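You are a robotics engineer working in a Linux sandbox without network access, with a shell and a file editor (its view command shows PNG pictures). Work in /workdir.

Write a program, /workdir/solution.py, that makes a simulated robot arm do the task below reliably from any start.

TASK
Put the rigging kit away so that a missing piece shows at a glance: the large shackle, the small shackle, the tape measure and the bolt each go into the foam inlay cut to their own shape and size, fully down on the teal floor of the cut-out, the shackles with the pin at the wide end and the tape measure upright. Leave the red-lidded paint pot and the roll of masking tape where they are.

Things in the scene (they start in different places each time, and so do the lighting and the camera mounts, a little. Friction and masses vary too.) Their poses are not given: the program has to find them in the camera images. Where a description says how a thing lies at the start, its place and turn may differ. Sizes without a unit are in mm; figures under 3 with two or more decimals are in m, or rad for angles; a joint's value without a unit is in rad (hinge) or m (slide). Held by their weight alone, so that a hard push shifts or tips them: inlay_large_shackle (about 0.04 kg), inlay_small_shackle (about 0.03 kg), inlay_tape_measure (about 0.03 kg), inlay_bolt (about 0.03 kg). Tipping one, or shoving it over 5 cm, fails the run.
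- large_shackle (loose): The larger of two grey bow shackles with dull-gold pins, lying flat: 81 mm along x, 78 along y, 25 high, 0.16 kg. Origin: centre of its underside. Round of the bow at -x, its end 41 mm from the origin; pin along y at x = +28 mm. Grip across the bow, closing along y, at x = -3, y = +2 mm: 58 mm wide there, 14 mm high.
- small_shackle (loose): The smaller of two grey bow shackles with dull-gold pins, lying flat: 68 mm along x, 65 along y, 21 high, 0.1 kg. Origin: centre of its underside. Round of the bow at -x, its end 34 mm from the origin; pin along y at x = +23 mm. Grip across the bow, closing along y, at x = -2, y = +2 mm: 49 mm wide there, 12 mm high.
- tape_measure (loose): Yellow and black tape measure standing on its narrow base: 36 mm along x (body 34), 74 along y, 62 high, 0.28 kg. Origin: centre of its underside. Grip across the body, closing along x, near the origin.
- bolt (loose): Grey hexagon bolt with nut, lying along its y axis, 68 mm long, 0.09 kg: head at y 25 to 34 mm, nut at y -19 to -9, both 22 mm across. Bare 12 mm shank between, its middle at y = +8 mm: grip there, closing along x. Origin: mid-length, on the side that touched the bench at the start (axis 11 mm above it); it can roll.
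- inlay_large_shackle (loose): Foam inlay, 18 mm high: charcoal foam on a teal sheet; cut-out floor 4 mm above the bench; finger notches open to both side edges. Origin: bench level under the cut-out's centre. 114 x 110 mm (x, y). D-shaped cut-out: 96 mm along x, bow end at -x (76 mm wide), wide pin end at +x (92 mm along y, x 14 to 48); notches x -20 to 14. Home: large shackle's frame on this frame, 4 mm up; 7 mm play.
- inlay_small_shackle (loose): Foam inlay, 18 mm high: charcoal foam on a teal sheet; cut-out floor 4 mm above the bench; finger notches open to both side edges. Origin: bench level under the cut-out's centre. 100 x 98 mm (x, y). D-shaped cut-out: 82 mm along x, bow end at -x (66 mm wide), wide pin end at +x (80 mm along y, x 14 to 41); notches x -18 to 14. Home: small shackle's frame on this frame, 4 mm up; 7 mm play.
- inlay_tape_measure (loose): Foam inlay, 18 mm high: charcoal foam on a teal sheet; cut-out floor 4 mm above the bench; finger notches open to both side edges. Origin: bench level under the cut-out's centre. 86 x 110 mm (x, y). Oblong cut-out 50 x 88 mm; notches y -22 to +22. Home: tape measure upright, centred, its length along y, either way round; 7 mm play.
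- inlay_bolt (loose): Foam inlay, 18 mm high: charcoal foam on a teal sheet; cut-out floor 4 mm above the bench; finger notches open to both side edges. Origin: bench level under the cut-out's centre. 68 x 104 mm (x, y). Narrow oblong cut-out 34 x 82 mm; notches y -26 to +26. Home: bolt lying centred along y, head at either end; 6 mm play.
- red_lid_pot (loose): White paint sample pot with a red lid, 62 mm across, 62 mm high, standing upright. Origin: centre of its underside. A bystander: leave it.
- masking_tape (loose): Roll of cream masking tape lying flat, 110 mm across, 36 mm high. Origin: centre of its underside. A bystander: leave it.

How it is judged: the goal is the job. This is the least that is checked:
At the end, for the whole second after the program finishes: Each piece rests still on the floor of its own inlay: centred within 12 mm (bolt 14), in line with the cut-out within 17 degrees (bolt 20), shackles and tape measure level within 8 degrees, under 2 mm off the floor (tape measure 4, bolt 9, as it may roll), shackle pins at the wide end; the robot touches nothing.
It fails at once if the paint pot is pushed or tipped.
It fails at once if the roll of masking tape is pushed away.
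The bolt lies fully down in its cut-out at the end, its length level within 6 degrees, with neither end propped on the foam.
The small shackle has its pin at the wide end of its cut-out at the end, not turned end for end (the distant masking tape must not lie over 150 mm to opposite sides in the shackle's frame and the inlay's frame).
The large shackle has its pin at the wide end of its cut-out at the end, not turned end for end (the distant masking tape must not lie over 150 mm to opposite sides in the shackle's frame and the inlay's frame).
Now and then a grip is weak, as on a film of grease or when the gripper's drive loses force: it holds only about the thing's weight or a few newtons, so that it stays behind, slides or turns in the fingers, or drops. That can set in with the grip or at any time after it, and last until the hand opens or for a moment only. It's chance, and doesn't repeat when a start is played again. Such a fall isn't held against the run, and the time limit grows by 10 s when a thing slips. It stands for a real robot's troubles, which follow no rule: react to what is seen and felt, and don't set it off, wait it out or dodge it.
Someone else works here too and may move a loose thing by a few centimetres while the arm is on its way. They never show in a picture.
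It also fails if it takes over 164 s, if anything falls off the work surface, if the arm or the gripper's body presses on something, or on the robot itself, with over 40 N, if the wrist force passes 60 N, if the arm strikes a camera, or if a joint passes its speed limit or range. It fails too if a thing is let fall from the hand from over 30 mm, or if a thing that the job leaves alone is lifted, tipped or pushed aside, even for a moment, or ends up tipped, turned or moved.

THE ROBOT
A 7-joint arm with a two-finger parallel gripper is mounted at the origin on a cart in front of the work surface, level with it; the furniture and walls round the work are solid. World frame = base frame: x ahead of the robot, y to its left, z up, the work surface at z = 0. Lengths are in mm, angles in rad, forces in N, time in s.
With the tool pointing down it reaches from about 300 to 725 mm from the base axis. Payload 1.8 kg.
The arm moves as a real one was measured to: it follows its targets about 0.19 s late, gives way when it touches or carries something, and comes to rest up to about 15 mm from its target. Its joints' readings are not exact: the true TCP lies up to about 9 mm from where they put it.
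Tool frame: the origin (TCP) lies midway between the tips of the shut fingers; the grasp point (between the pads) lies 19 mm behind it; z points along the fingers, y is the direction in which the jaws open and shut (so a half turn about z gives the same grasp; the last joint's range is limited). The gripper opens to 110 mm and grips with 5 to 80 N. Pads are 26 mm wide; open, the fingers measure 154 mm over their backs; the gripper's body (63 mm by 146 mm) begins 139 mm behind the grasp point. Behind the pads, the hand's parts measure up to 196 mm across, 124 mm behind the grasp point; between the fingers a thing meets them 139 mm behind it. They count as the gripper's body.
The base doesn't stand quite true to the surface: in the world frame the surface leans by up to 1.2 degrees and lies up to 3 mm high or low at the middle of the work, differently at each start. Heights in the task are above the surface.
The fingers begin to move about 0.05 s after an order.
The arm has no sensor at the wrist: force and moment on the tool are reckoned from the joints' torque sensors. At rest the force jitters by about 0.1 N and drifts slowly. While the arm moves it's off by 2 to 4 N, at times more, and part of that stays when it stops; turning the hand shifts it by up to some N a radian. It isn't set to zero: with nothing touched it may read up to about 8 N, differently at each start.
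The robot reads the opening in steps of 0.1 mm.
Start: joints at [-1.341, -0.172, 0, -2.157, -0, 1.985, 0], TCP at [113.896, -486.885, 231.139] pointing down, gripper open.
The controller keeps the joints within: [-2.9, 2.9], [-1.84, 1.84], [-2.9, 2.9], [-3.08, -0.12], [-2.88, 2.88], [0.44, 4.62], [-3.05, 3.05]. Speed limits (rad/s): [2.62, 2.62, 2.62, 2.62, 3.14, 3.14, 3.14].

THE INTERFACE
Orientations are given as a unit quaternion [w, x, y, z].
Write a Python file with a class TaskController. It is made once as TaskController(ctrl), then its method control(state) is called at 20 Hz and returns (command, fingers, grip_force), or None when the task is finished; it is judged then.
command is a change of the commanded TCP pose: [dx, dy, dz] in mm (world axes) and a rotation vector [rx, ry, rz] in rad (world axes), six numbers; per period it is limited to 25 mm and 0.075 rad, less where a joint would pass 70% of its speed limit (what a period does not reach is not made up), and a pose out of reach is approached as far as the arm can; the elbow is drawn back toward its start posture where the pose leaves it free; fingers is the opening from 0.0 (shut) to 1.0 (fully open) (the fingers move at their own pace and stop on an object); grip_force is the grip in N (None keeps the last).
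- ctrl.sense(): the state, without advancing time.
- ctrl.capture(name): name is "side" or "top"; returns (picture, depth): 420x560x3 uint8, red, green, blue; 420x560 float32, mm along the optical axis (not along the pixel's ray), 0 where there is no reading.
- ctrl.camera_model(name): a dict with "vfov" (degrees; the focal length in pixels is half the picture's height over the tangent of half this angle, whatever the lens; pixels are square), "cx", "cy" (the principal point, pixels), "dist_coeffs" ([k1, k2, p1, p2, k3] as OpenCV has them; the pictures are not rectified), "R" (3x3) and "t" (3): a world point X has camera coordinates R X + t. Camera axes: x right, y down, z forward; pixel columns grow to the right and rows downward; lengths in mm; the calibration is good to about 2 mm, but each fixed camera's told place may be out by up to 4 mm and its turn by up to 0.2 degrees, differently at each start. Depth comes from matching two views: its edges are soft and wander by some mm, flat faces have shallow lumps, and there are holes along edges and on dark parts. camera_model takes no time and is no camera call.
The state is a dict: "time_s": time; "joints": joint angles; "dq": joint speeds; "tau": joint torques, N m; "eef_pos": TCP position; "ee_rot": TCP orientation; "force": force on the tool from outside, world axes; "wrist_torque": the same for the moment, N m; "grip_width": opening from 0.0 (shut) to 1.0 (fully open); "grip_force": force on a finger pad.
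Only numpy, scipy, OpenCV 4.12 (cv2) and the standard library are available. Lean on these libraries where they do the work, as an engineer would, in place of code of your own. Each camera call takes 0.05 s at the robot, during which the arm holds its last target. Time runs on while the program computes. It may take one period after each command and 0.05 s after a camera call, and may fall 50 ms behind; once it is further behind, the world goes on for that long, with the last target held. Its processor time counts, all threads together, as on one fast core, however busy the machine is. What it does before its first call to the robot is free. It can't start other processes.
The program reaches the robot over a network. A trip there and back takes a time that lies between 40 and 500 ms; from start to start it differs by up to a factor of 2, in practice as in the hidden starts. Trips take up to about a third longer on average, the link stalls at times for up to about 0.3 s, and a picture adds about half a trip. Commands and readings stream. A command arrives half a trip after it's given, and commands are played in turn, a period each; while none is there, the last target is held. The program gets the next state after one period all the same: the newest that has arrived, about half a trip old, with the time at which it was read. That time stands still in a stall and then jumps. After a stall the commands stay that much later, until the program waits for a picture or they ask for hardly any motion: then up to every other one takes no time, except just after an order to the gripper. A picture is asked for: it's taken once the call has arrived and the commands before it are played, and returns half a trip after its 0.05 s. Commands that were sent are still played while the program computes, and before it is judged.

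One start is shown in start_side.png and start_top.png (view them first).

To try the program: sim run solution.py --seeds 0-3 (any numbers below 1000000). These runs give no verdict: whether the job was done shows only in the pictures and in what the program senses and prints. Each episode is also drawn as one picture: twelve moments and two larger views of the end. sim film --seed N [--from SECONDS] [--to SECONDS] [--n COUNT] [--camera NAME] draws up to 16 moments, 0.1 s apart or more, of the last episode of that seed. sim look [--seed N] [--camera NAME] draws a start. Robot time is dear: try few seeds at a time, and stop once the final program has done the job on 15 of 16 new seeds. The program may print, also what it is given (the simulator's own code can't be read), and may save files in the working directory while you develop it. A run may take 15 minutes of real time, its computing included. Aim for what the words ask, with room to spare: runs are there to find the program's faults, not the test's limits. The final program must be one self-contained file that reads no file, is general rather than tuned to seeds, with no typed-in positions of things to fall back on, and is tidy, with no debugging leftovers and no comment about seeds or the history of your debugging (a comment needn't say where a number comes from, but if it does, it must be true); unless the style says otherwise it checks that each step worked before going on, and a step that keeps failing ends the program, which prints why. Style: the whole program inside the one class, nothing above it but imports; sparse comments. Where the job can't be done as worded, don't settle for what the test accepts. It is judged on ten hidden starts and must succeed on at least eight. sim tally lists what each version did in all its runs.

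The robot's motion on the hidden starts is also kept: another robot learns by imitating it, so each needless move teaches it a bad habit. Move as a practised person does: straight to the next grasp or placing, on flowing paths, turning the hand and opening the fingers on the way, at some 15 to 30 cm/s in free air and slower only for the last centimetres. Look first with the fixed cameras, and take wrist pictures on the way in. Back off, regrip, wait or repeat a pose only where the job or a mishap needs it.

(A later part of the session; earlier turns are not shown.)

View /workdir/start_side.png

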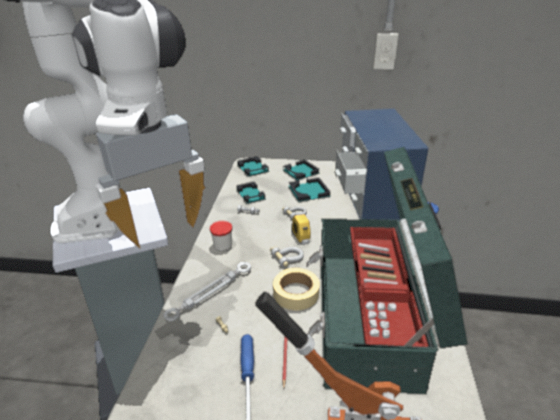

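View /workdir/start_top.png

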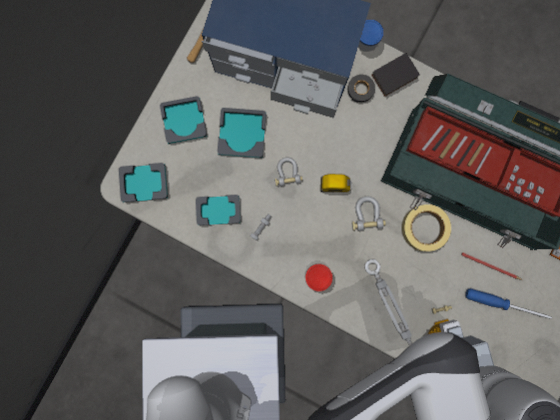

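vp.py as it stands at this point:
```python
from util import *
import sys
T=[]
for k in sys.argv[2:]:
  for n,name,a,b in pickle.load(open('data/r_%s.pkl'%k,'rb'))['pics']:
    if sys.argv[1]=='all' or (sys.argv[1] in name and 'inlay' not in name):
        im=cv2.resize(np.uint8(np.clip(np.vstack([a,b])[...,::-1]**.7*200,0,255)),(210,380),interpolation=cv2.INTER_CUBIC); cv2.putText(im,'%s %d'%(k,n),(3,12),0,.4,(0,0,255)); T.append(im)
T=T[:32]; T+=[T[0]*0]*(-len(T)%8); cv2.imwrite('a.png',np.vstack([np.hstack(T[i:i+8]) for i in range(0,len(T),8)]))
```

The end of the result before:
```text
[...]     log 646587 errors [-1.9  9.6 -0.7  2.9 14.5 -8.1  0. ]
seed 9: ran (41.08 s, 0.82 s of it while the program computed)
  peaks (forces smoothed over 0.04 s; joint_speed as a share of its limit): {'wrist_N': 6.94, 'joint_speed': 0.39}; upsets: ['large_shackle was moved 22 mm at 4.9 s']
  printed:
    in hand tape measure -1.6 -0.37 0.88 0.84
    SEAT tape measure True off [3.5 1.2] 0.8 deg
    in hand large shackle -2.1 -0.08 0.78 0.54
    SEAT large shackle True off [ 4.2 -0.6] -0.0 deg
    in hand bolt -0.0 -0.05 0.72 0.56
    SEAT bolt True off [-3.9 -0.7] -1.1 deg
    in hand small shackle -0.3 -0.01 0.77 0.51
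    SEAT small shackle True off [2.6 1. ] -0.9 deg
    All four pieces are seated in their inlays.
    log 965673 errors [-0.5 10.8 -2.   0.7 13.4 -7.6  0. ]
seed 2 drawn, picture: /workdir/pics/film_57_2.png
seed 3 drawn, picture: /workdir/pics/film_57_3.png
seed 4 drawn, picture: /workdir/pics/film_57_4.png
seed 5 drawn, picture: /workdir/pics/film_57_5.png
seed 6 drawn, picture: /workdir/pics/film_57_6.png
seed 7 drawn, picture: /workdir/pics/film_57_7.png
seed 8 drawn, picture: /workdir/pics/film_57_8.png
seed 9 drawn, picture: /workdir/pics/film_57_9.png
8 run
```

```bash
cd /workdir; python3 cal.py 888399 350844 219887 556183 788804 002885 646587 965673 2>&1 | grep -v "^(" ; python3 cal.py 888399 350844 219887 556183 788804 002885 646587 965673 | grep "placed\|touch"; for k in 888399 350844 646587 219887 965673; do echo $k; grep -v "fit.*top  \|obs" data/r_$k.txt | grep -v "clearance" | cut -c1-130; done
```

```bash
cd /workdir; python3 vp.py shackle 888399 350844 219887 646587 788804 965673; sim film --seed 3 --from 30.5 --to 35 --n 16
```

View /workdir/a.png

```text
cost 428.0 q [-0.  0. -0. -0.  0. -0. -0.] cap [ 0.  0. -0.  0.] fing,touch,mark [ 0. -0. -0.]
 sd [0.001 0.001 0.001 0.001 0.001 0.001 0.001 0.    0.    0.    0.    0.    0.    0.   ]
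cost 335.5 q [ 0.831  7.985 -2.213 -0.051 16.828 -7.08   0.   ] cap [ 0. -0. -0.  0.] fing,touch,mark [ 0. -0. -0.]
 sd [ 2.208  2.061  2.196  1.942  1.963  2.147 30.     0.     0.     0.     0.     0.     0.     0.   ]
cost 340.2 q [-0.  0.  0. -0.  0. -0.  0.] cap [-0.291  2.41  -2.292  5.498] fing,touch,mark [ 4.227 -4.097  0.805]
 sd [0.001 0.001 0.001 0.001 0.001 0.001 0.001 0.493 0.437 1.22  1.028 1.305 1.144 0.786]
cost 265.4 q [-2.875  5.616 -1.317 -3.8   25.583 -1.497 -0.   ] cap [ 0.524 -2.384 -1.818  4.648] fing,touch,mark [ 2.589 -3.894 -0.275]
 sd [ 2.221  2.154  2.3    2.361  3.048  3.184 20.     0.752  0.701  1.272  1.106  1.349  1.165  0.799]
[[ 0.29   1.931  0.353  4.232 -1.103 -1.673  0.     1.15  -1.095 -2.051  2.377 -0.971  0.112 -1.813  4.274  0.928  3.509 -2.439  1.918  1.339]
 [ 1.398 -3.722 -0.935 -4.364  0.271 -1.859  0.     0.738 -1.626  3.204 -0.755  0.371  0.404 -0.587  1.678 -4.234  0.688  0.471 -2.245 -1.433]
 [-3.431 -2.696  2.014 -5.893  1.916  4.156  0.    -1.346  2.415  0.126 -0.2    1.56  -0.802  3.675 -1.825  0.511 -1.215 -2.256  3.028 -0.803]
 [ 0.213  2.579 -2.268 -3.064  2.295  3.974 -0.     0.998  2.666  0.235 -0.958  0.837 -0.41  -0.918 -4.858  5.029  3.783 -0.561  1.779  0.176]
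 [ 0.722  2.197  1.005  2.678 -0.367 -0.643 -0.    -0.598  0.373 -1.754 -0.739 -0.102  0.114 -0.817  3.621  0.848  5.289 -0.321 -3.264  0.89 ]
 [ 0.212 -1.738  1.623  2.624  0.895 -2.281  0.    -0.919 -0.365 -3.342  0.948 -0.187  0.157 -2.635  4.449  0.827  1.586  1.121 -0.135 -0.672]
 [-0.334  0.387 -0.94   2.682 -0.729 -1.382 -0.    -0.83  -0.252 -2.51   0.785  0.234  0.042  1.953  1.618 -0.541 -0.382 -2.186  0.118 -0.317]
 [ 0.75   1.412 -0.935  0.867 -1.578 -0.386 -0.     3.874  1.622 -3.087  0.621 -1.142 -0.413 -3.561  2.812  0.455  3.286 -0.108  4.762  1.006]]
cap [0.378 0.543 0.943]
finger [0.496 1.166]
touch [0.312]
mark [0.536 0.76 ]
cost 428.0 q [-0.  0. -0. -0.  0. -0. -0.] cap [ 0.  0. -0.  0.] fing,touch,mark [ 0. -0. -0.]
cost 335.5 q [ 0.831  7.985 -2.213 -0.051 16.828 -7.08   0.   ] cap [ 0. -0. -0.  0.] fing,touch,mark [ 0. -0. -0.]
cost 340.2 q [-0.  0.  0. -0.  0. -0.  0.] cap [-0.291  2.41  -2.292  5.498] fing,touch,mark [ 4.227 -4.097  0.805]
cost 265.4 q [-2.875  5.616 -1.317 -3.8   25.583 -1.497 -0.   ] cap [ 0.524 -2.384 -1.818  4.648] fing,touch,mark [ 2.589 -3.894 -0.275]
(0, 'touch', array([ 442., -189.,    2.])) [0.2]
(0, 'placed', array([ 442., -189.,    2.])) [-2.4]
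(0, 'placed', array([ 621., -226.,    6.])) [-0.4]
(0, 'placed', array([541.,  25., 103.])) [0.2]
(1, 'placed', array([ 412., -255.,    3.])) [-0.6]
(1, 'placed', array([671.,  49., 111.])) [0.9]
(1, 'placed', array([538., 100., 105.])) [0.4]
(2, 'placed', array([ 466., -304.,   12.])) [1.]
(2, 'placed', array([512.,   1., 107.])) [-0.3]
(3, 'placed', array([ 442., -382.,    2.])) [-1.4]
(3, 'placed', array([ 512., -195.,    4.])) [0.7]
(3, 'placed', array([479.,  72., 105.])) [0.4]
(4, 'touch', array([ 470., -174.,    6.])) [-0.5]
(4, 'placed', array([ 470., -174.,    6.])) [-0.8]
(4, 'placed', array([512., 130., 102.])) [0.1]
(4, 'placed', array([512., 130., 102.])) [0.]
(5, 'placed', array([ 508., -254.,    5.])) [-0.2]
(5, 'placed', array([426., 185., 107.])) [-1.1]
(5, 'placed', array([426., 185., 107.])) [-0.6]
(6, 'placed', array([ 393., -373.,    7.])) [-0.2]
(6, 'placed', array([ 399., -196.,   13.])) [-0.4]
(6, 'placed', array([ 514., -187.,    3.])) [-1.1]
(7, 'placed', array([ 542., -207.,    2.])) [-1.7]
(7, 'touch', array([ 387., -199.,    3.])) [0.1]
(7, 'placed', array([ 387., -198.,    3.])) [0.5]
(7, 'placed', array([478.,  79.,  98.])) [-1.2]
touch [0.312]
888399
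  4.7   side: hand err [ 0.   1.  -0.8 -0.4  2.8  0. ] w 58.0 gf 0.0 F [ 0.2 -0.7 -2.4]
  5.2   top: hand err [ 0.4  0.9 -0.6  0.2  2.   1. ] w 58.0 gf 0.0 F [ 0.3 -0.8 -2.8]
  5.2     fit tape measure         side+top d [ 0.1 -0.1  0. ] [ 0.    0.   -0.03] sc 0.98 vis 0.99
  5.2 move [ 524.48 -304.45   12.     -1.64    0.      0.  ] open 58 {'gentle': True}
  7.1   top: hand err [-0.1  0.2 -1.4  0.8  0.5  0.1] w 58.0 gf 0.0 F [ 0.4 -1.3 -2.8]
  9.6   side: hand err [-0.1 -0.8  0.8 -4.1  1.1  0.3] w 37.4 gf 35.0 F [-1.8 -2.2 -5.8]
 10.0   top: hand err [ 0.3 -0.4  0.5 -4.3  1.1  1. ] w 37.4 gf 35.0 F [-1.8 -2.2 -6. ]
 10.0     fit tape measure inlay   side+top d [0.2 0.8 0. ] [ 0.    0.   -0.01] sc 0.91 vis 0.85
 10.0     fit tape measure         side     d [0.1 0.9 1.7] [ 0.03 -0.    0.  ] sc 0.93 vis 0.79
 10.0 move [639.34 -70.04  14.3   -1.72   0.     0.  ] open 0 {'gentle': True}
 11.6   top: hand err [ 1.   0.4  0.9  0.7 -2.3  0.3] w 37.4 gf 35.0 F [-1.4 -2.3 -5.4]
 14.1   side: hand err [-0.3  1.1 -0.6  0.5  0.3  0.9] w 44.0 gf 0.0 F [ 1.7 -0.7 -4.6]
 14.1     fit bolt                 side     d [-1.1 -2.1  0. ] [ 0.    0.   -0.02] sc 0.91 vis 1.00
 14.1 move [ 439.74 -185.24    2.5    -1.03    0.      0.  ] open 44 {'gentle': True}
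 15.8   top: hand err [ 0.9  0.4 -1.7  0.6  0.7  0.4] w 44.2 gf 1.1 F [-0.5  0.1  0.4]
 15.9 placed err -4.0
 16.0 SEAT tape measure True off [5.  0.5] 0.3 deg
 18.6   side: hand err [-0.4 -1.2 -2.1 -0.9  2.8 -0.8] w 11.6 gf 35.0 F [-0.8 -0.5 -4.2]
 18.6     fit bolt inlay           side     d [-0.2 -0.5  0. ] [0.   0.   0.01] sc 0.91 vis 0.94
 18.6     fit bolt                 side     d [-0.1  2.3 -0.3] [ 0.21  0.01 -0.  ] sc 0.80 vis 0.61
 18.6 move [519.37 120.49   4.16  -1.52   0.     0.  ] open 0 {'gentle': True}
 20.3   top: hand err [ 0.6 -0.5  0.7 -0.2 -4.2 -0.6] w 11.6 gf 35.0 F [-0.6 -1.1 -3.8]
 23.6   side: hand err [-0.2  2.3 -2.1  2.2  3.9  2.9] w 80.0 gf 0.0 F [-3.3 -0.  -3.4]
 23.6     fit large shackle        side     d [0.6 1.4 0. ] [ 0.    0.   -0.01] sc 0.91 vis 0.83
 23.6 move [ 420.31 -346.8     2.5    -3.42    0.      0.  ] open 80 {'gentle': True}
 25.3   top: hand err [ 1.2 -1.  -1.3 -3.  -2.5  0.8] w 80.0 gf 0.0 F [-2.6 -1.2 -4.6]
 25.5 SEAT bolt True off [7.  0.2] 3.2 deg
 28.3   top: hand err [-0.3  0.3 -1.9 -0.1  3.1 -0.6] w 0.4 gf 0.0 F [-2.1 -1.9 -4.2]
 28.3 SEAT tape measure True off [5.4 2. ] 0.8 deg
 28.3 SEAT large shackle False off [-169.  -464.2] 176.1 deg
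 28.3 SEAT bolt True off [7.1 0.1] 3.2 deg
 30.3   side: hand err [ 0.7  1.4 -1.7  1.9  0.5 -0.3] w 80.0 gf 0.0 F [-2.9 -1.1 -3.3]
 30.3     fit large shackle        side     d [0.4 1.2 0. ] [ 0.    0.   -0.01] sc 0.93 vis 0.83
 30.3 move [ 424.19 -343.15    2.5    -3.37    0.      0.  ] open 80 {'gentle': True}
 32.1   top: hand err [ 0.3 -0.  -1.  -0.7 -3.2  1.8] w 80.0 gf 0.0 F [-3.  -0.5 -4. ]
 36.1   side: hand err [-0.1 -0.9 -0.2 -2.3  2.3 -0.1] w 54.9 gf 34.9 F [-0.9  1.1 -5.5]
 36.1     fit large shackle inlay  side     d [ 0.3 -2.4  0. ] [ 0.    0.   -0.02] sc 0.91 vis 0.71
 36.1     fit large shackle        side     d [-0.5  0.1 -1.2] [ 0.01  0.05 -0.  ] sc 0.70 vis 0.53
 36.1 move [659.75  92.81   4.99  -0.16   0.     0.  ] open 0 {'gentle': True}
 37.9   top: hand err [ 0.6  0.1  0.7 -0.8 -1.6  0.5] w 54.9 gf 34.9 F [-0.1  0.8 -3.6]
 41.8   side: hand err [-0.1  0.8 -1.7  3.8 -0.1  0.7] w 71.0 gf 0.0 F [-2.8 -1.9 -4.2]
 41.8     fit small shackle        side     d [ 0.1 -0.6  0. ] [ 0.  0. -0.] sc 0.90 vis 0.98
 41.8 move [ 622.46 -218.36    4.5    -2.75    0.2     0.  ] open 71 {'gentle': True}
 43.5   top: hand err [-0.2 -1.6 -1.  -4.  -0.3  7. ] w 71.0 gf 0.0 F [-1.2 -0.6 -3.4]
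 43.7 placed err 0.5
 43.7 SEAT large shackle True off [ 1.  -0.3] -1.0 deg
 47.1   side: hand err [-0.5 -0.4 -0.1 -1.4 -0.   0.4] w 44.5 gf 35.4 F [ 0.3 -0.  -5.1]
 47.1     fit small shackle inlay  side     d [ 0.6 -0.1  0. ] [ 0.    0.   -0.02] sc 0.93 vis 0.92
 47.1     fit small shackle        side     d [-0.5  0.1 -0.5] [ 0.01  0.05 -0.  ] sc 0.73 vis 0.54
 47.1 move [470.72 -37.65   7.    -0.18   0.2    0.  ] open 0 {'gentle': True}
 48.7   top: hand err [ 1.7 -0.1  3.  -0.8 -2.9 -0. ] w 44.6 gf 35.7 F [ 0.8 -0.2 -4.3]
 50.6   top: hand err [-0.2 -0.7 -1.6 -2.1  0.   0.4] w 63.0 gf 0.0 F [-0.4  1.2 -3.5]
 50.6 placed err 0.5
 50.6 SEAT tape measure True off [5.4 1.9] 0.7 deg
 50.6 SEAT small shackle True off [-0.4 -0.4] 0.6 deg
350844
  3.2   side: hand err [ 0.9  0.6 -1.4 -1.1  2.4  1.9] w 44.0 gf 0.0 F [ 1.  -0.6  0.3]
  3.5   top: hand err [ 1.3  0.6 -1.3 -1.5  2.2  2.4] w 44.0 gf 0.0 F [ 0.5 -0.6 -0. ]
  3.5     fit bolt                 side+top d [-1.2 -0.7  0. ] [ 0.    0.   -0.01] sc 0.91 vis 0.97
  3.5 move [ 400.21 -377.78    2.5    -0.8     0.      0.  ] open 44 {'gentle': True}
  5.0   top: hand err [ 0.3 -0.9 -1.3 -1.3 -0.1  0.3] w 44.0 gf 0.0 F [-0.3  1.3 -0. ]
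  8.2   side: hand err [ 0.2 -0.1 -2.3  1.1  3.4  0.4] w 13.6 gf 35.0 F [ 1.2 -1.2 -1.1]
  8.6   top: hand err [ 0.2  0.5 -2.2  1.2  3.2  0.8] w 13.6 gf 35.0 F [ 1.4 -1.3 -1.2]
  8.6     fit bolt inlay           side+top d [-0.   0.2  0. ] [ 0.  0. -0.] sc 0.92 vis 0.94
  8.6     fit bolt                 side     d [-0.1  0.4 -7.2] [ 0.04  0.01 -0.  ] sc 0.61 vis 0.54
  8.6 move [451.19  60.91   4.52  -1.38   0.     0.  ] open 0 {'gentle': True}
 10.1   top: hand err [ 2.1 -0.4  2.3 -0.8 -5.8 -0.5] w 13.6 gf 35.0 F [0.5 0.1 3. ]
 13.2   side: hand err [-1.   2.2 -0.4  1.3  1.9  1.1] w 71.0 gf 0.0 F [ 0.9 -1.2 -0.6]
 13.2     fit small shackle        side     d [0. 0. 0.] [0. 0. 0.] sc 0.00 vis 0.00
 13.2 move [ 613.03 -358.24    2.5    -3.04    0.      0.  ] open 71 {'gentle': True}
 14.7   top: hand err [ 0.1 -0.7 -0.9 -2.2  0.3  0.9] w 71.0 gf 0.0 F [-0.8 -1.1 -0.2]
 14.9 SEAT bolt True off [ 0.5 -2. ] 0.5 deg
 18.5   side: hand err [ 0.9 -0.9 -2.5 -0.4  2.1  0.2] w 46.9 gf 34.7 F [ 1.9 -1.3 -0.1]
 18.5     fit small shackle inlay  side     d [-0.3 -1.5  0. ] [ 0.  0. -0.] sc 0.92 vis 0.88
 18.5     fit small shackle        side     d [ 0.2 -0.  -4.6] [-0.   -0.03  0.  ] sc 0.69 vis 0.52
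 18.5 move [ 421.48 -112.08    6.06   -0.14    0.      0.  ] open 0 {'gentle': True}
 20.0   top: hand err [ 1.  -0.5  1.9 -1.8 -3.8 -1.4] w 47.1 gf 34.9 F [-1.1  1.5  3.5]
 22.1   side: hand err [-0.1  0.1 -1.1 -0.7  1.8  1.4] w 58.0 gf 0.0 F [0.7 1.3 0.5]
 22.1     fit tape measure         side     d [-1.  -0.7  0. ] [ 0.    0.   -0.02] sc 0.94 vis 0.93
 22.1 move [ 524.23 -205.84   12.     -0.93    0.      0.  ] open 58 {'gentle': True}
 24.0   top: hand err [ 1.  -0.1 -1.6 -1.1 -0.4  1.1] w 58.0 gf 0.0 F [0.1 1.1 1. ]
 26.0   side: hand err [-1.   0.3  0.1 -1.2  2.4  0.9] w 37.8 gf 34.5 F [ 1.  -0.4 -3.2]
 26.0     fit tape measure inlay   side     d [-0.8  0.1  0. ] [0.   0.   0.03] sc 0.92 vis 0.84
 26.0     fit tape measure         side     d [ 0.   0.9 -1.2] [0.03 0.   0.  ] sc 0.90 vis 0.73
 26.0 move [ 666.17 -106.92   14.57   -1.56    0.      0.05] open 0 {'gentle': True}
 27.4   top: hand err [ 0.9 -0.1  0.5  1.8 -3.4  1.5] w 37.8 gf 34.5 F [-0.2 -0.9 -3.3]
 30.3   side: hand err [ 0.7  1.2 -3.2  1.8  2.4 -0.4] w 80.0 gf 0.0 F [ 2.5 -1.   0.9]
 30.3     fit large shackle        side     d [-0.3 -2.   0. ] [ 0.    0.   -0.01] sc 0.91 vis 0.98
 30.3 move [ 405.21 -251.71    2.5    -2.76    0.      0.  ] open 80 {'gentle': True}
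 31.8   top: hand err [ 0.8  0.1 -2.4  0.4 -0.6  0.2] w 80.0 gf 0.0 F [ 0.9 -2.   0.9]
 32.0 placed err -2.4
 32.1 SEAT tape measure True off [4.9 0.1] 0.6 deg
 35.9   top: hand err [-0.2 -0.6 -0.6 -2.8  0.7 -1.6] w 0.4 gf 0.0 F [1.5 0.  0.2]
 35.9 placed err 2.6
 35.9 SEAT tape measure True off [5.1 0.2] 0.5 deg
 35.9 SEAT large shackle False off [-123.6  -27.8] -84.9 deg
 35.9 SEAT small shackle True off [ 6.7 -3. ] -3.2 deg
 38.0   side: hand err [-0.8  0.3 -0.9  1.8  0.9 -2.3] w 80.0 gf 0.0 F [ 1.  -0.   0.2]
 38.0     fit large shackle        side     d [-2.4 -4.5  0. ] [0.   0.   0.01] sc 0.89 vis 1.00
 38.0 move [563.06   8.65   2.5   -1.45   0.     0.  ] open 80 {'gentle': True}
 39.5   top: hand err [-0.3 -0.5 -1.7 -1.1  0.6  3.4] w 80.0 gf 0.0 F [2.  0.8 1.9]
 42.1   side: hand err [ 0.5 -0.2  0.7 -0.1 -0.6 -1.4] w 54.2 gf 35.0 F [-1.1 -1.4 -0.6]
 42.1     fit large shackle inlay  side     d [-1.  -6.6  0. ] [0.   0.   0.01] sc 0.92 vis 0.70
 42.1     fit large shackle        side     d [ 1.1  0.  -4.3] [ 0.   -0.12  0.  ] sc 0.70 vis 0.56
 42.1 move [681.34  39.27   4.33   0.04   0.     0.  ] open 0 {'gentle': True}
 43.7   top: hand err [ 0.7  1.2  0.9  5.4 -1.3 -2.9] w 54.2 gf 35.0 F [-1.2 -0.9 -0.8]
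 45.7   top: hand err [-0.1  0.  -1.2 -0.7  1.2 -0.6] w 72.0 gf 0.0 F [ 0.7  1.1 -0.6]
 45.7 placed err 2.1
 45.7 SEAT tape measure True off [5.2 0.2] 0.5 deg
 45.7 SEAT large shackle True off [-1.3 -0.9] -0.1 deg
 45.7 SEAT small shackle True off [ 6.7 -3. ] -3.3 deg
 45.7 SEAT bolt True off [ 0.6 -1.9] 0.7 deg
646587
  4.2   side: hand err [-0.2  2.  -1.2  0.8  2.8 -0.5] w 80.0 gf 0.0 F [-0.9  8.7  2.2]
  4.6   top: hand err [-0.1  2.  -1.2  0.9  2.8 -0.5] w 80.0 gf 0.0 F [-0.7  8.8  2.4]
  4.6     fit large shackle        side+top d [ 8.5 12.   0. ] [0.   0.   0.01] sc 0.89 vis 0.85
  4.6 move [ 494.37 -290.26    2.5    -3.34    0.      0.  ] open 80 {'gentle': True}
  6.2   top: hand err [ 0.1 -0.5 -1.6  0.2 -1.5  0.9] w 80.0 gf 0.0 F [0.5 6.9 2.9]
 10.3   side: hand err [ 1.   0.3 -1.6  0.6  1.   0.5] w 58.1 gf 35.2 F [ 4.8 -0.5  1.6]
 10.8   top: hand err [ 1.   0.6 -1.7  0.9  1.2  0.4] w 58.1 gf 35.2 F [ 4.9 -0.5  1.7]
 10.8     fit large shackle inlay  side+top d [0.5 4.2 0. ] [ 0.    0.   -0.01] sc 0.82 vis 0.87
 10.8     fit large shackle        side     d [ 0.6  0.  -4.2] [ 0.   -0.07 -0.  ] sc 0.73 vis 0.55
 10.8 move [517.95 -55.99   4.36   0.03   0.     0.  ] open 0 {'gentle': True}
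 12.6   top: hand err [ 0.4 -0.6  0.9 -1.7 -2.7 -0.6] w 58.1 gf 35.2 F [5.9 0.4 3.3]
 15.4   side: hand err [ 1.6  1.  -1.3  1.8  1.4  0.5] w 71.0 gf 0.0 F [ 2.3 -0.4  2.9]
 15.4     fit small shackle        side     d [ 0.  -1.4  0. ] [ 0.    0.   -0.01] sc 0.76 vis 0.72
 15.4 move [ 387.28 -368.38    2.5    -0.87    0.      0.  ] open 71 {'gentle': True}
 17.0   top: hand err [ 1.2 -0.5 -1.3 -0.3 -2.9 -0.1] w 71.0 gf 0.0 F [ 1.6 -0.9  3. ]
 17.2 placed err 0.3
 17.3 SEAT large shackle True off [ 1.4 -0.9] -1.8 deg
 20.2   top: hand err [ 0.9  0.2 -1.1 -0.8  2.3  1.9] w 0.4 gf 0.0 F [ 3.8 -0.   1.9]
 20.2 SEAT small shackle False off [ -22.1 -459.1] 123.6 deg
 23.3   side: hand err [ 0.6  1.2 -2.   1.3  1.1 -0.6] w 71.0 gf 0.0 F [ 4.3 10.   3.3]
 23.3     fit small shackle        side     d [-0.4 -0.9  0. ] [0.   0.   0.01] sc 0.90 vis 0.88
 23.3 move [ 391.87 -337.41    2.5     1.99    0.      0.  ] open 71 {'gentle': True}
 24.9   top: hand err [ 0.1 -0.5 -1.5 -1.1 -0.5  0.3] w 71.0 gf 0.0 F [5.  8.5 3.1]
 28.5   side: hand err [ 0.5 -0.1 -2.   0.9  3.2 -0.2] w 45.1 gf 34.9 F [ 4.5 -1.2  2.1]
 28.5     fit small shackle inlay  side     d [-1.6  1.2  0. ] [ 0.    0.   -0.03] sc 0.85 vis 0.92
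 28.5     fit small shackle        side     d [-2.1  0.4 -0.4] [0.04 0.26 0.  ] sc 0.65 vis 0.58
 28.5 move [489.16 116.67   4.45  -0.17   0.     0.  ] open 0 {'gentle': True}
 30.3   top: hand err [ 1.4 -0.4  1.4 -0.  -4.6 -1. ] w 45.0 gf 36.0 F [ 3.7 -1.   7.3]
 32.9   side: hand err [ 1.3  0.2 -3.3  1.3  3.6 -0.1] w 58.0 gf 0.0 F [-0.5 -0.6  2.2]
 32.9     fit tape measure         side     d [-0.3 -1.2  0. ] [ 0.    0.   -0.02] sc 0.97 vis 0.95
 32.9 move [ 392.33 -194.03   12.     -1.2     0.      0.  ] open 58 {'gentle': True}
 34.9   top: hand err [ 1.3  0.2 -2.2  0.5 -1.3  1.7] w 58.0 gf 0.0 F [0.7 0.2 2.8]
 35.1 placed err 0.3
 35.2 SEAT small shackle True off [ 1.6 -0.4] 0.2 deg
 37.7   side: hand err [-1.9 -0.8 -0.5 -3.3  2.9  0.7] w 37.6 gf 34.6 F [-2.6  0.5 -2. ]
 37.7     fit tape measure inlay   side     d [1.5 2.5 0. ] [0.   0.   0.02] sc 0.86 vis 0.84
 37.7     fit tape measure         side     d [-0.  -1.  -1.9] [-0.03  0.   -0.  ] sc 0.82 vis 0.75
 37.7 move [691.49 -20.81  14.27  -1.66   0.     0.05] open 0 {'gentle': True}
 39.1   top: hand err [ 0.1 -0.8  0.4 -2.6 -1.7  0.1] w 37.6 gf 34.6 F [-1.7  1.9  1. ]
 41.8   side: hand err [-0.3  0.8 -0.7  0.4  0.2  0.3] w 44.0 gf 0.0 F [1.  0.8 1.9]
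 41.8     fit bolt                 side     d [-1.  -1.2  0. ] [ 0.    0.   -0.01] sc 0.87 vis 1.00
 41.8 move [ 508.72 -184.99    2.5    -1.1     0.      0.  ] open 44 {'gentle': True}
 43.5   top: hand err [ 0.6  0.6 -1.5  2.  -0.  -0.5] w 44.0 gf 0.0 F [ 1.1 -1.2  3.1]
 43.8 placed err -3.3
 43.8 SEAT tape measure True off [ 4.9 -2.6] 1.1 deg
 46.4   side: hand err [-0.7 -1.1 -1.4 -1.8  1.7  0.1] w 11.6 gf 35.0 F [0.2 1.1 1.1]
 46.4     fit bolt inlay           side     d [1.6 1.8 0. ] [ 0.    0.   -0.05] sc 0.89 vis 0.94
 46.4     fit bolt                 side     d [0.  6.8 4.7] [ 0.62 -0.   -0.  ] sc 0.79 vis 0.55
 46.4 move [615.95 129.89   4.25  -1.57   0.     0.  ] open 0 {'gentle': True}
 48.2   top: hand err [ 0.3  0.6  0.6  3.1 -1.  -3.5] w 11.6 gf 35.0 F [-1.2  1.1  3.3]
 50.4   top: hand err [-1.  -0.  -1.9 -0.8  3.  -0.5] w 26.0 gf 0.0 F [-0.7  1.3  2.4]
 50.4 SEAT tape measure True off [ 5.  -2.8] 1.0 deg
 50.4 SEAT large shackle True off [ 1.4 -1. ] -1.9 deg
 50.4 SEAT small shackle True off [ 1.6 -0.4] 0.2 deg
 50.4 SEAT bolt True off [1.3 2. ] -0.3 deg
219887
  3.6   side: hand err [ 1.1  1.  -2.3  1.3  2.6  1.4] w 58.0 gf 0.0 F [-2.1  0.1  0.3]
  4.3   top: hand err [ 1.5  1.4 -2.2  1.3  2.4  1.2] w 58.0 gf 0.0 F [-2.7  0.4  0.4]
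  4.3     fit tape measure         side+top d [ 0.1 -2.3  0. ] [ 0.    0.   -0.02] sc 0.98 vis 0.99
  4.3 move [ 382.14 -304.98   12.     -1.51    0.      0.  ] open 58 {'gentle': True}
  6.3   top: hand err [ 0.8 -0.1 -1.7  0.7 -2.  -0.7] w 58.0 gf 0.0 F [-3.9 -0.1 -0. ]
  9.1   side: hand err [-0.2 -0.5  1.  -2.7  0.6 -2.9] w 37.8 gf 34.6 F [-4.1 -1.  -2.8]
  9.6   top: hand err [ 0.2 -0.1  0.6 -2.2  0.6 -3.3] w 37.8 gf 34.6 F [-4.4 -0.9 -2.2]
  9.6     fit tape measure inlay   side+top d [1.4 2.5 0. ] [ 0.    0.   -0.01] sc 0.92 vis 0.84
  9.6     fit tape measure         side     d [0.  2.3 0.3] [ 0.07 -0.   -0.  ] sc 0.84 vis 0.74
  9.6 move [616.73 -61.75  13.57  -1.58   0.     0.  ] open 0 {'gentle': True}
 11.2   top: hand err [ 1.4 -0.4  5.5 -1.3 -5.   1.4] w 37.4 gf 35.0 F [-5.1  0.6 -0.2]
 12.5   side: hand err [-0.9  0.2 -2.   0.8  3.4 -0.6] w 37.4 gf 35.0 F [-2.8  1.8 -3.7]
 12.5     fit tape measure inlay   side     d [1.3 3.1 0. ] [ 0.    0.   -0.01] sc 0.89 vis 0.82
 12.5     fit tape measure         side     d [-0.   1.4 -3.9] [ 0.04 -0.   -0.  ] sc 0.83 vis 0.74
 12.5 move [616.73 -61.75  13.57  -1.58   0.     0.  ] open 0 {'gentle': True}
 14.1   top: hand err [ 1.2 -0.6  4.9 -0.6 -4.7  0.5] w 37.4 gf 35.0 F [-4.2  1.   3.2]
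 15.3   side: hand err [-0.7  0.5 -5.   0.8  5.8 -0.1] w 37.4 gf 35.0 F [-3.2 -1.1 -4.2]
 15.3     fit tape measure inlay   side     d [1.8 3.2 0. ] [0. 0. 0.] sc 0.88 vis 0.80
 15.3     fit tape measure         side     d [-0.   2.2 -4.1] [ 0.07 -0.   -0.  ] sc 0.82 vis 0.74
 15.3 move [616.73 -61.75  13.57  -1.58   0.     0.  ] open 0 {'gentle': True}
 17.0   top: hand err [ 1.9 -0.8  5.1 -0.9 -6.   1.1] w 37.4 gf 35.0 F [-5.   0.7  2.9]
 17.0 move [616.73 -61.75  17.72  -1.58   0.     0.  ] open 0 {'gentle': True}
 20.4   side: hand err [-0.2  1.1 -3.1  0.9 -0.5  0.5] w 80.0 gf 0.0 F [-2.7  4.5 -0.2]
 20.4     fit large shackle        side     d [ 0.8 -2.7  0. ] [ 0.    0.   -0.02] sc 0.93 vis 0.60
 20.4 move [ 585.57 -282.61    2.5    -2.43    0.      0.  ] open 80 {'gentle': True}
 22.1   top: hand err [-0.1 -0.1 -2.3  0.  -0.1 -0. ] w 80.0 gf 0.0 F [-3.6  3.2  0.8]
 22.4 SEAT tape measure True off [ 2.4 -2.2] 0.5 deg
 25.5   side: hand err [ 1.  -0.2 -1.7  0.4  2.3 -0.5] w 54.3 gf 35.0 F [-0.2 -2.5 -2.8]
 25.5     fit large shackle inlay  side     d [0.3 0.2 0. ] [ 0.    0.   -0.03] sc 0.90 vis 0.88
 25.5     fit large shackle        side     d [-0.2  0.  -7. ] [ 0.    0.02 -0.  ] sc 0.77 vis 0.61
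 25.5 move [493.24 103.96   3.5   -0.17   0.     0.  ] open 0 {'gentle': True}
 27.2   top: hand err [ 3.1  0.   4.2  1.  -9.2 -0.8] w 54.2 gf 35.0 F [-1.4 -0.5  1.8]
 30.2   side: hand err [ 0.5  2.5 -1.6  2.   1.6 -0.7] w 44.0 gf 0.0 F [ 1.7  3.3 -0.9]
 30.2     fit bolt                 side     d [-0.3 -2.2  0. ] [0.   0.   0.02] sc 0.87 vis 0.99
 30.2 move [ 457.41 -296.81    2.5     1.73    0.      0.  ] open 44 {'gentle': True}
 31.8   top: hand err [ 0.3  0.6 -1.9 -0.1 -0.6  0.5] w 44.0 gf 0.0 F [ 0.5  2.1 -0.4]
 32.0 placed err 2.9
 32.1 SEAT large shackle True off [ 0.9 -2.4] 0.0 deg
 35.2   side: hand err [-0.7 -0.5  0.  -4.8 -0.5 -0.9] w 11.6 gf 35.0 F [ 1.6  2.4 -1.2]
 35.2     fit bolt inlay           side     d [2.1 0.6 0. ] [ 0.    0.   -0.02] sc 0.90 vis 0.84
 35.2     fit bolt                 side     d [0.1 2.4 0.2] [ 0.21 -0.01  0.  ] sc 0.73 vis 0.59
 35.2 move [638.81 108.14   4.12   1.52   0.     0.  ] open 0 {'gentle': True}
 37.0   top: hand err [ 0.3 -0.3  0.6  0.4 -1.  -0. ] w 11.6 gf 35.0 F [1.9 2.  2.3]
 40.0   side: hand err [ 0.1  0.6 -2.1  2.6  2.9 -1.2] w 71.0 gf 0.0 F [-0.   5.8 -0.9]
 40.0     fit small shackle        side     d [-0.2 -1.8  0. ] [0.   0.   0.02] sc 0.88 vis 0.88
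 40.0 move [ 445.58 -197.34    2.5     2.55    0.      0.  ] open 71 {'gentle': True}
 41.7   top: hand err [ 0.3  0.2 -2.  -0.   0.3  0.5] w 71.0 gf 0.0 F [ 0.2  3.2 -1.2]
 42.0 SEAT bolt True off [-0.1 -2.6] 0.4 deg
 45.4   side: hand err [ 1.6  1.3 -1.9  2.6  0.8 -1.8] w 45.1 gf 34.9 F [-0.8 -2.9 -2.3]
 45.4     fit small shackle inlay  side     d [0.4 1.4 0. ] [ 0.    0.   -0.04] sc 0.91 vis 0.89
 45.4     fit small shackle        side     d [-0.7  0.1  0.9] [0.02 0.09 0.  ] sc 0.68 vis 0.54
 45.4 move [431.2  -63.28   4.33  -0.2    0.     0.  ] open 0 {'gentle': True}
 47.1   top: hand err [ 0.  -0.9  0.6 -0.9 -2.6 -1.8] w 45.1 gf 35.0 F [-0.6 -2.   1.2]
 49.1   top: hand err [ 0.7 -0.1 -1.7 -1.6  2.4  0.9] w 63.0 gf 0.0 F [-1.2 -1.6 -1. ]
 49.1 placed err 1.6
 49.1 SEAT tape measure True off [ 2.5 -2.6] 0.3 deg
 49.1 SEAT small shackle True off [ 0.9 -2.6] -2.0 deg
965673
  3.6   side: hand err [ 0.6  0.9 -1.9  0.6  2.8  2.4] w 58.0 gf 0.0 F [-2.3 -2.1 -3.4]
  3.9   top: hand err [ 1.   1.2 -1.8  0.3  2.8  3.5] w 58.0 gf 0.0 F [-2.1 -2.4 -3.3]
  3.9     fit tape measure         side+top d [-1.3 -0.6  0. ] [ 0.    0.   -0.02] sc 0.85 vis 1.00
  3.9 move [ 397.36 -309.09   12.     -1.69    0.      0.  ] open 58 {'gentle': True}
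  5.8   top: hand err [-0.5  0.6 -1.8  1.8  0.1 -0.7] w 58.0 gf 0.0 F [-1.2 -2.5 -1.6]
  8.4   side: hand err [-0.5 -0.5  0.7 -3.4  1.2 -2. ] w 37.9 gf 34.4 F [-4.1 -2.3 -4.9]
  8.7   top: hand err [ 0.3  0.1  0.5 -2.5  0.8 -2.8] w 37.9 gf 34.4 F [-4.2 -1.9 -4.9]
  8.7     fit tape measure inlay   side+top d [0.7 0.2 0. ] [ 0.    0.   -0.01] sc 0.90 vis 0.84
  8.7     fit tape measure         side     d [ 2.2 11.3  3.7] [ 0.37 -0.07 -0.  ] sc 0.88 vis 0.84
  8.7 move [640.34 -62.9   13.49  -1.75   0.     0.  ] open 0 {'gentle': True}
 10.2   top: hand err [ 0.3  0.   0.7 -0.2 -1.   0.8] w 37.9 gf 34.4 F [-2.4 -2.1 -4. ]
 12.7   side: hand err [ 0.2  1.3 -2.5  0.5  0.4 -2.1] w 80.0 gf 0.0 F [-4.4 -3.4 -0.3]
 12.7     fit large shackle        side     d [-0.8 -1.3  0. ] [ 0.  0. -0.] sc 0.94 vis 0.97
 12.7 move [ 541.97 -202.18    2.5    -2.82    0.      0.  ] open 80 {'gentle': True}
 14.4   top: hand err [ 0.2  0.6 -1.6  0.2  0.2 -0.2] w 80.0 gf 0.0 F [-3.7 -3.8 -2.2]
 14.6 placed err -3.2
 14.7 SEAT tape measure True off [3.5 1.2] 0.8 deg
 18.1   side: hand err [ 0.9 -0.3 -2.5 -0.   3.2 -0.9] w 58.1 gf 35.1 F [-3.7  1.5 -2.6]
 18.1     fit large shackle inlay  side     d [0.1 0.3 0. ] [0. 0. 0.] sc 0.89 vis 0.89
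 18.1     fit large shackle        side     d [-0.7 -0.1  1.9] [-0.01  0.08  0.  ] sc 0.78 vis 0.54
 18.1 move [518.63 127.19   4.44   0.11   0.     0.  ] open 0 {'gentle': True}
 19.7   top: hand err [ 1.3 -0.   1.   0.8 -3.1 -0.8] w 58.1 gf 35.2 F [-3.1  2.  -2.2]
 22.4   side: hand err [ 1.1  0.2 -2.1 -0.5  4.1  2.3] w 44.0 gf 0.0 F [-1.3  0.8 -2.1]
 22.4     fit bolt                 side     d [0.3 2.  0. ] [ 0.    0.   -0.01] sc 0.84 vis 0.97
 22.4 move [ 388.27 -193.76    2.5    -1.13    0.      0.  ] open 44 {'gentle': True}
 23.9   top: hand err [-0.3  0.5 -0.8  0.4 -2.3 -0.1] w 44.3 gf 2.1 F [-3.4 -0.   2.3]
 24.1 placed err 0.4
 24.2 SEAT large shackle True off [ 4.2 -0.6] -0.0 deg
 26.1   side: hand err [ 0.4 -0.8 -2.6  0.3  2.1  0.4] w 13.6 gf 35.0 F [-2.8 -2.4 -3.4]
 26.1     fit bolt inlay           side     d [1.8 4.1 0. ] [ 0.    0.   -0.03] sc 0.89 vis 0.93
 26.1     fit bolt                 side     d [-0.1  0.5 -0.4] [ 0.05  0.01 -0.  ] sc 0.72 vis 0.56
 26.1 move [452.16 -26.59   4.99  -1.46   0.     0.  ] open 0 {'gentle': True}
 27.6   top: hand err [ 0.8 -0.4  1.  -1.4 -3.6  0.1] w 13.6 gf 35.0 F [-2.  -1.1  0.3]
 30.3   side: hand err [-0.3  1.9 -1.5  2.1  1.9  1.5] w 71.0 gf 0.0 F [-4.5 -1.1 -2.2]
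 30.3     fit small shackle        side     d [-0.2  0.1  0. ] [0.   0.   0.01] sc 0.89 vis 0.98
 30.3 move [ 493.39 -292.08    2.5    -2.93    0.      0.  ] open 71 {'gentle': True}
 31.8   top: hand err [ 0.4 -0.7 -1.4 -2.8 -1.4  1.3] w 71.0 gf 0.0 F [-6.4 -3.4 -1.9]
 32.1 SEAT bolt True off [-3.9 -0.7] -1.1 deg
 35.7   side: hand err [ 0.7 -0.7 -0.8 -2.  -0.4 -0.8] w 48.2 gf 35.1 F [-4.   1.9 -3.2]
 35.7     fit small shackle inlay  side     d [-0.5 -2.9  0. ] [ 0.    0.   -0.03] sc 0.90 vis 0.73
 35.7     fit small shackle        side     d [-0.1 -0.   0.2] [-0.    0.01 -0.  ] sc 0.77 vis 0.51
 35.7 move [697.09  82.77   4.43   0.17   0.     0.  ] open 0 {'gentle': True}
 37.4   top: hand err [ 0.1 -0.1  1.1 -0.8 -0.7  0.3] w 48.2 gf 35.1 F [-3.4  2.6 -1.5]
 39.6   top: hand err [ 0.6 -0.7 -1.  -0.2  1.  -0.3] w 63.0 gf 0.0 F [-2.7  2.4 -1.3]
 39.6 placed err -1.1
 39.6 SEAT tape measure True off [3.6 1.2] 0.8 deg
 39.6 SEAT small shackle True off [2.6 1. ] -0.9 deg
 39.6 SEAT bolt True off [-3.6 -0.8] -1.4 deg
```

```text
picture: /workdir/pics/part_0_3.png
```

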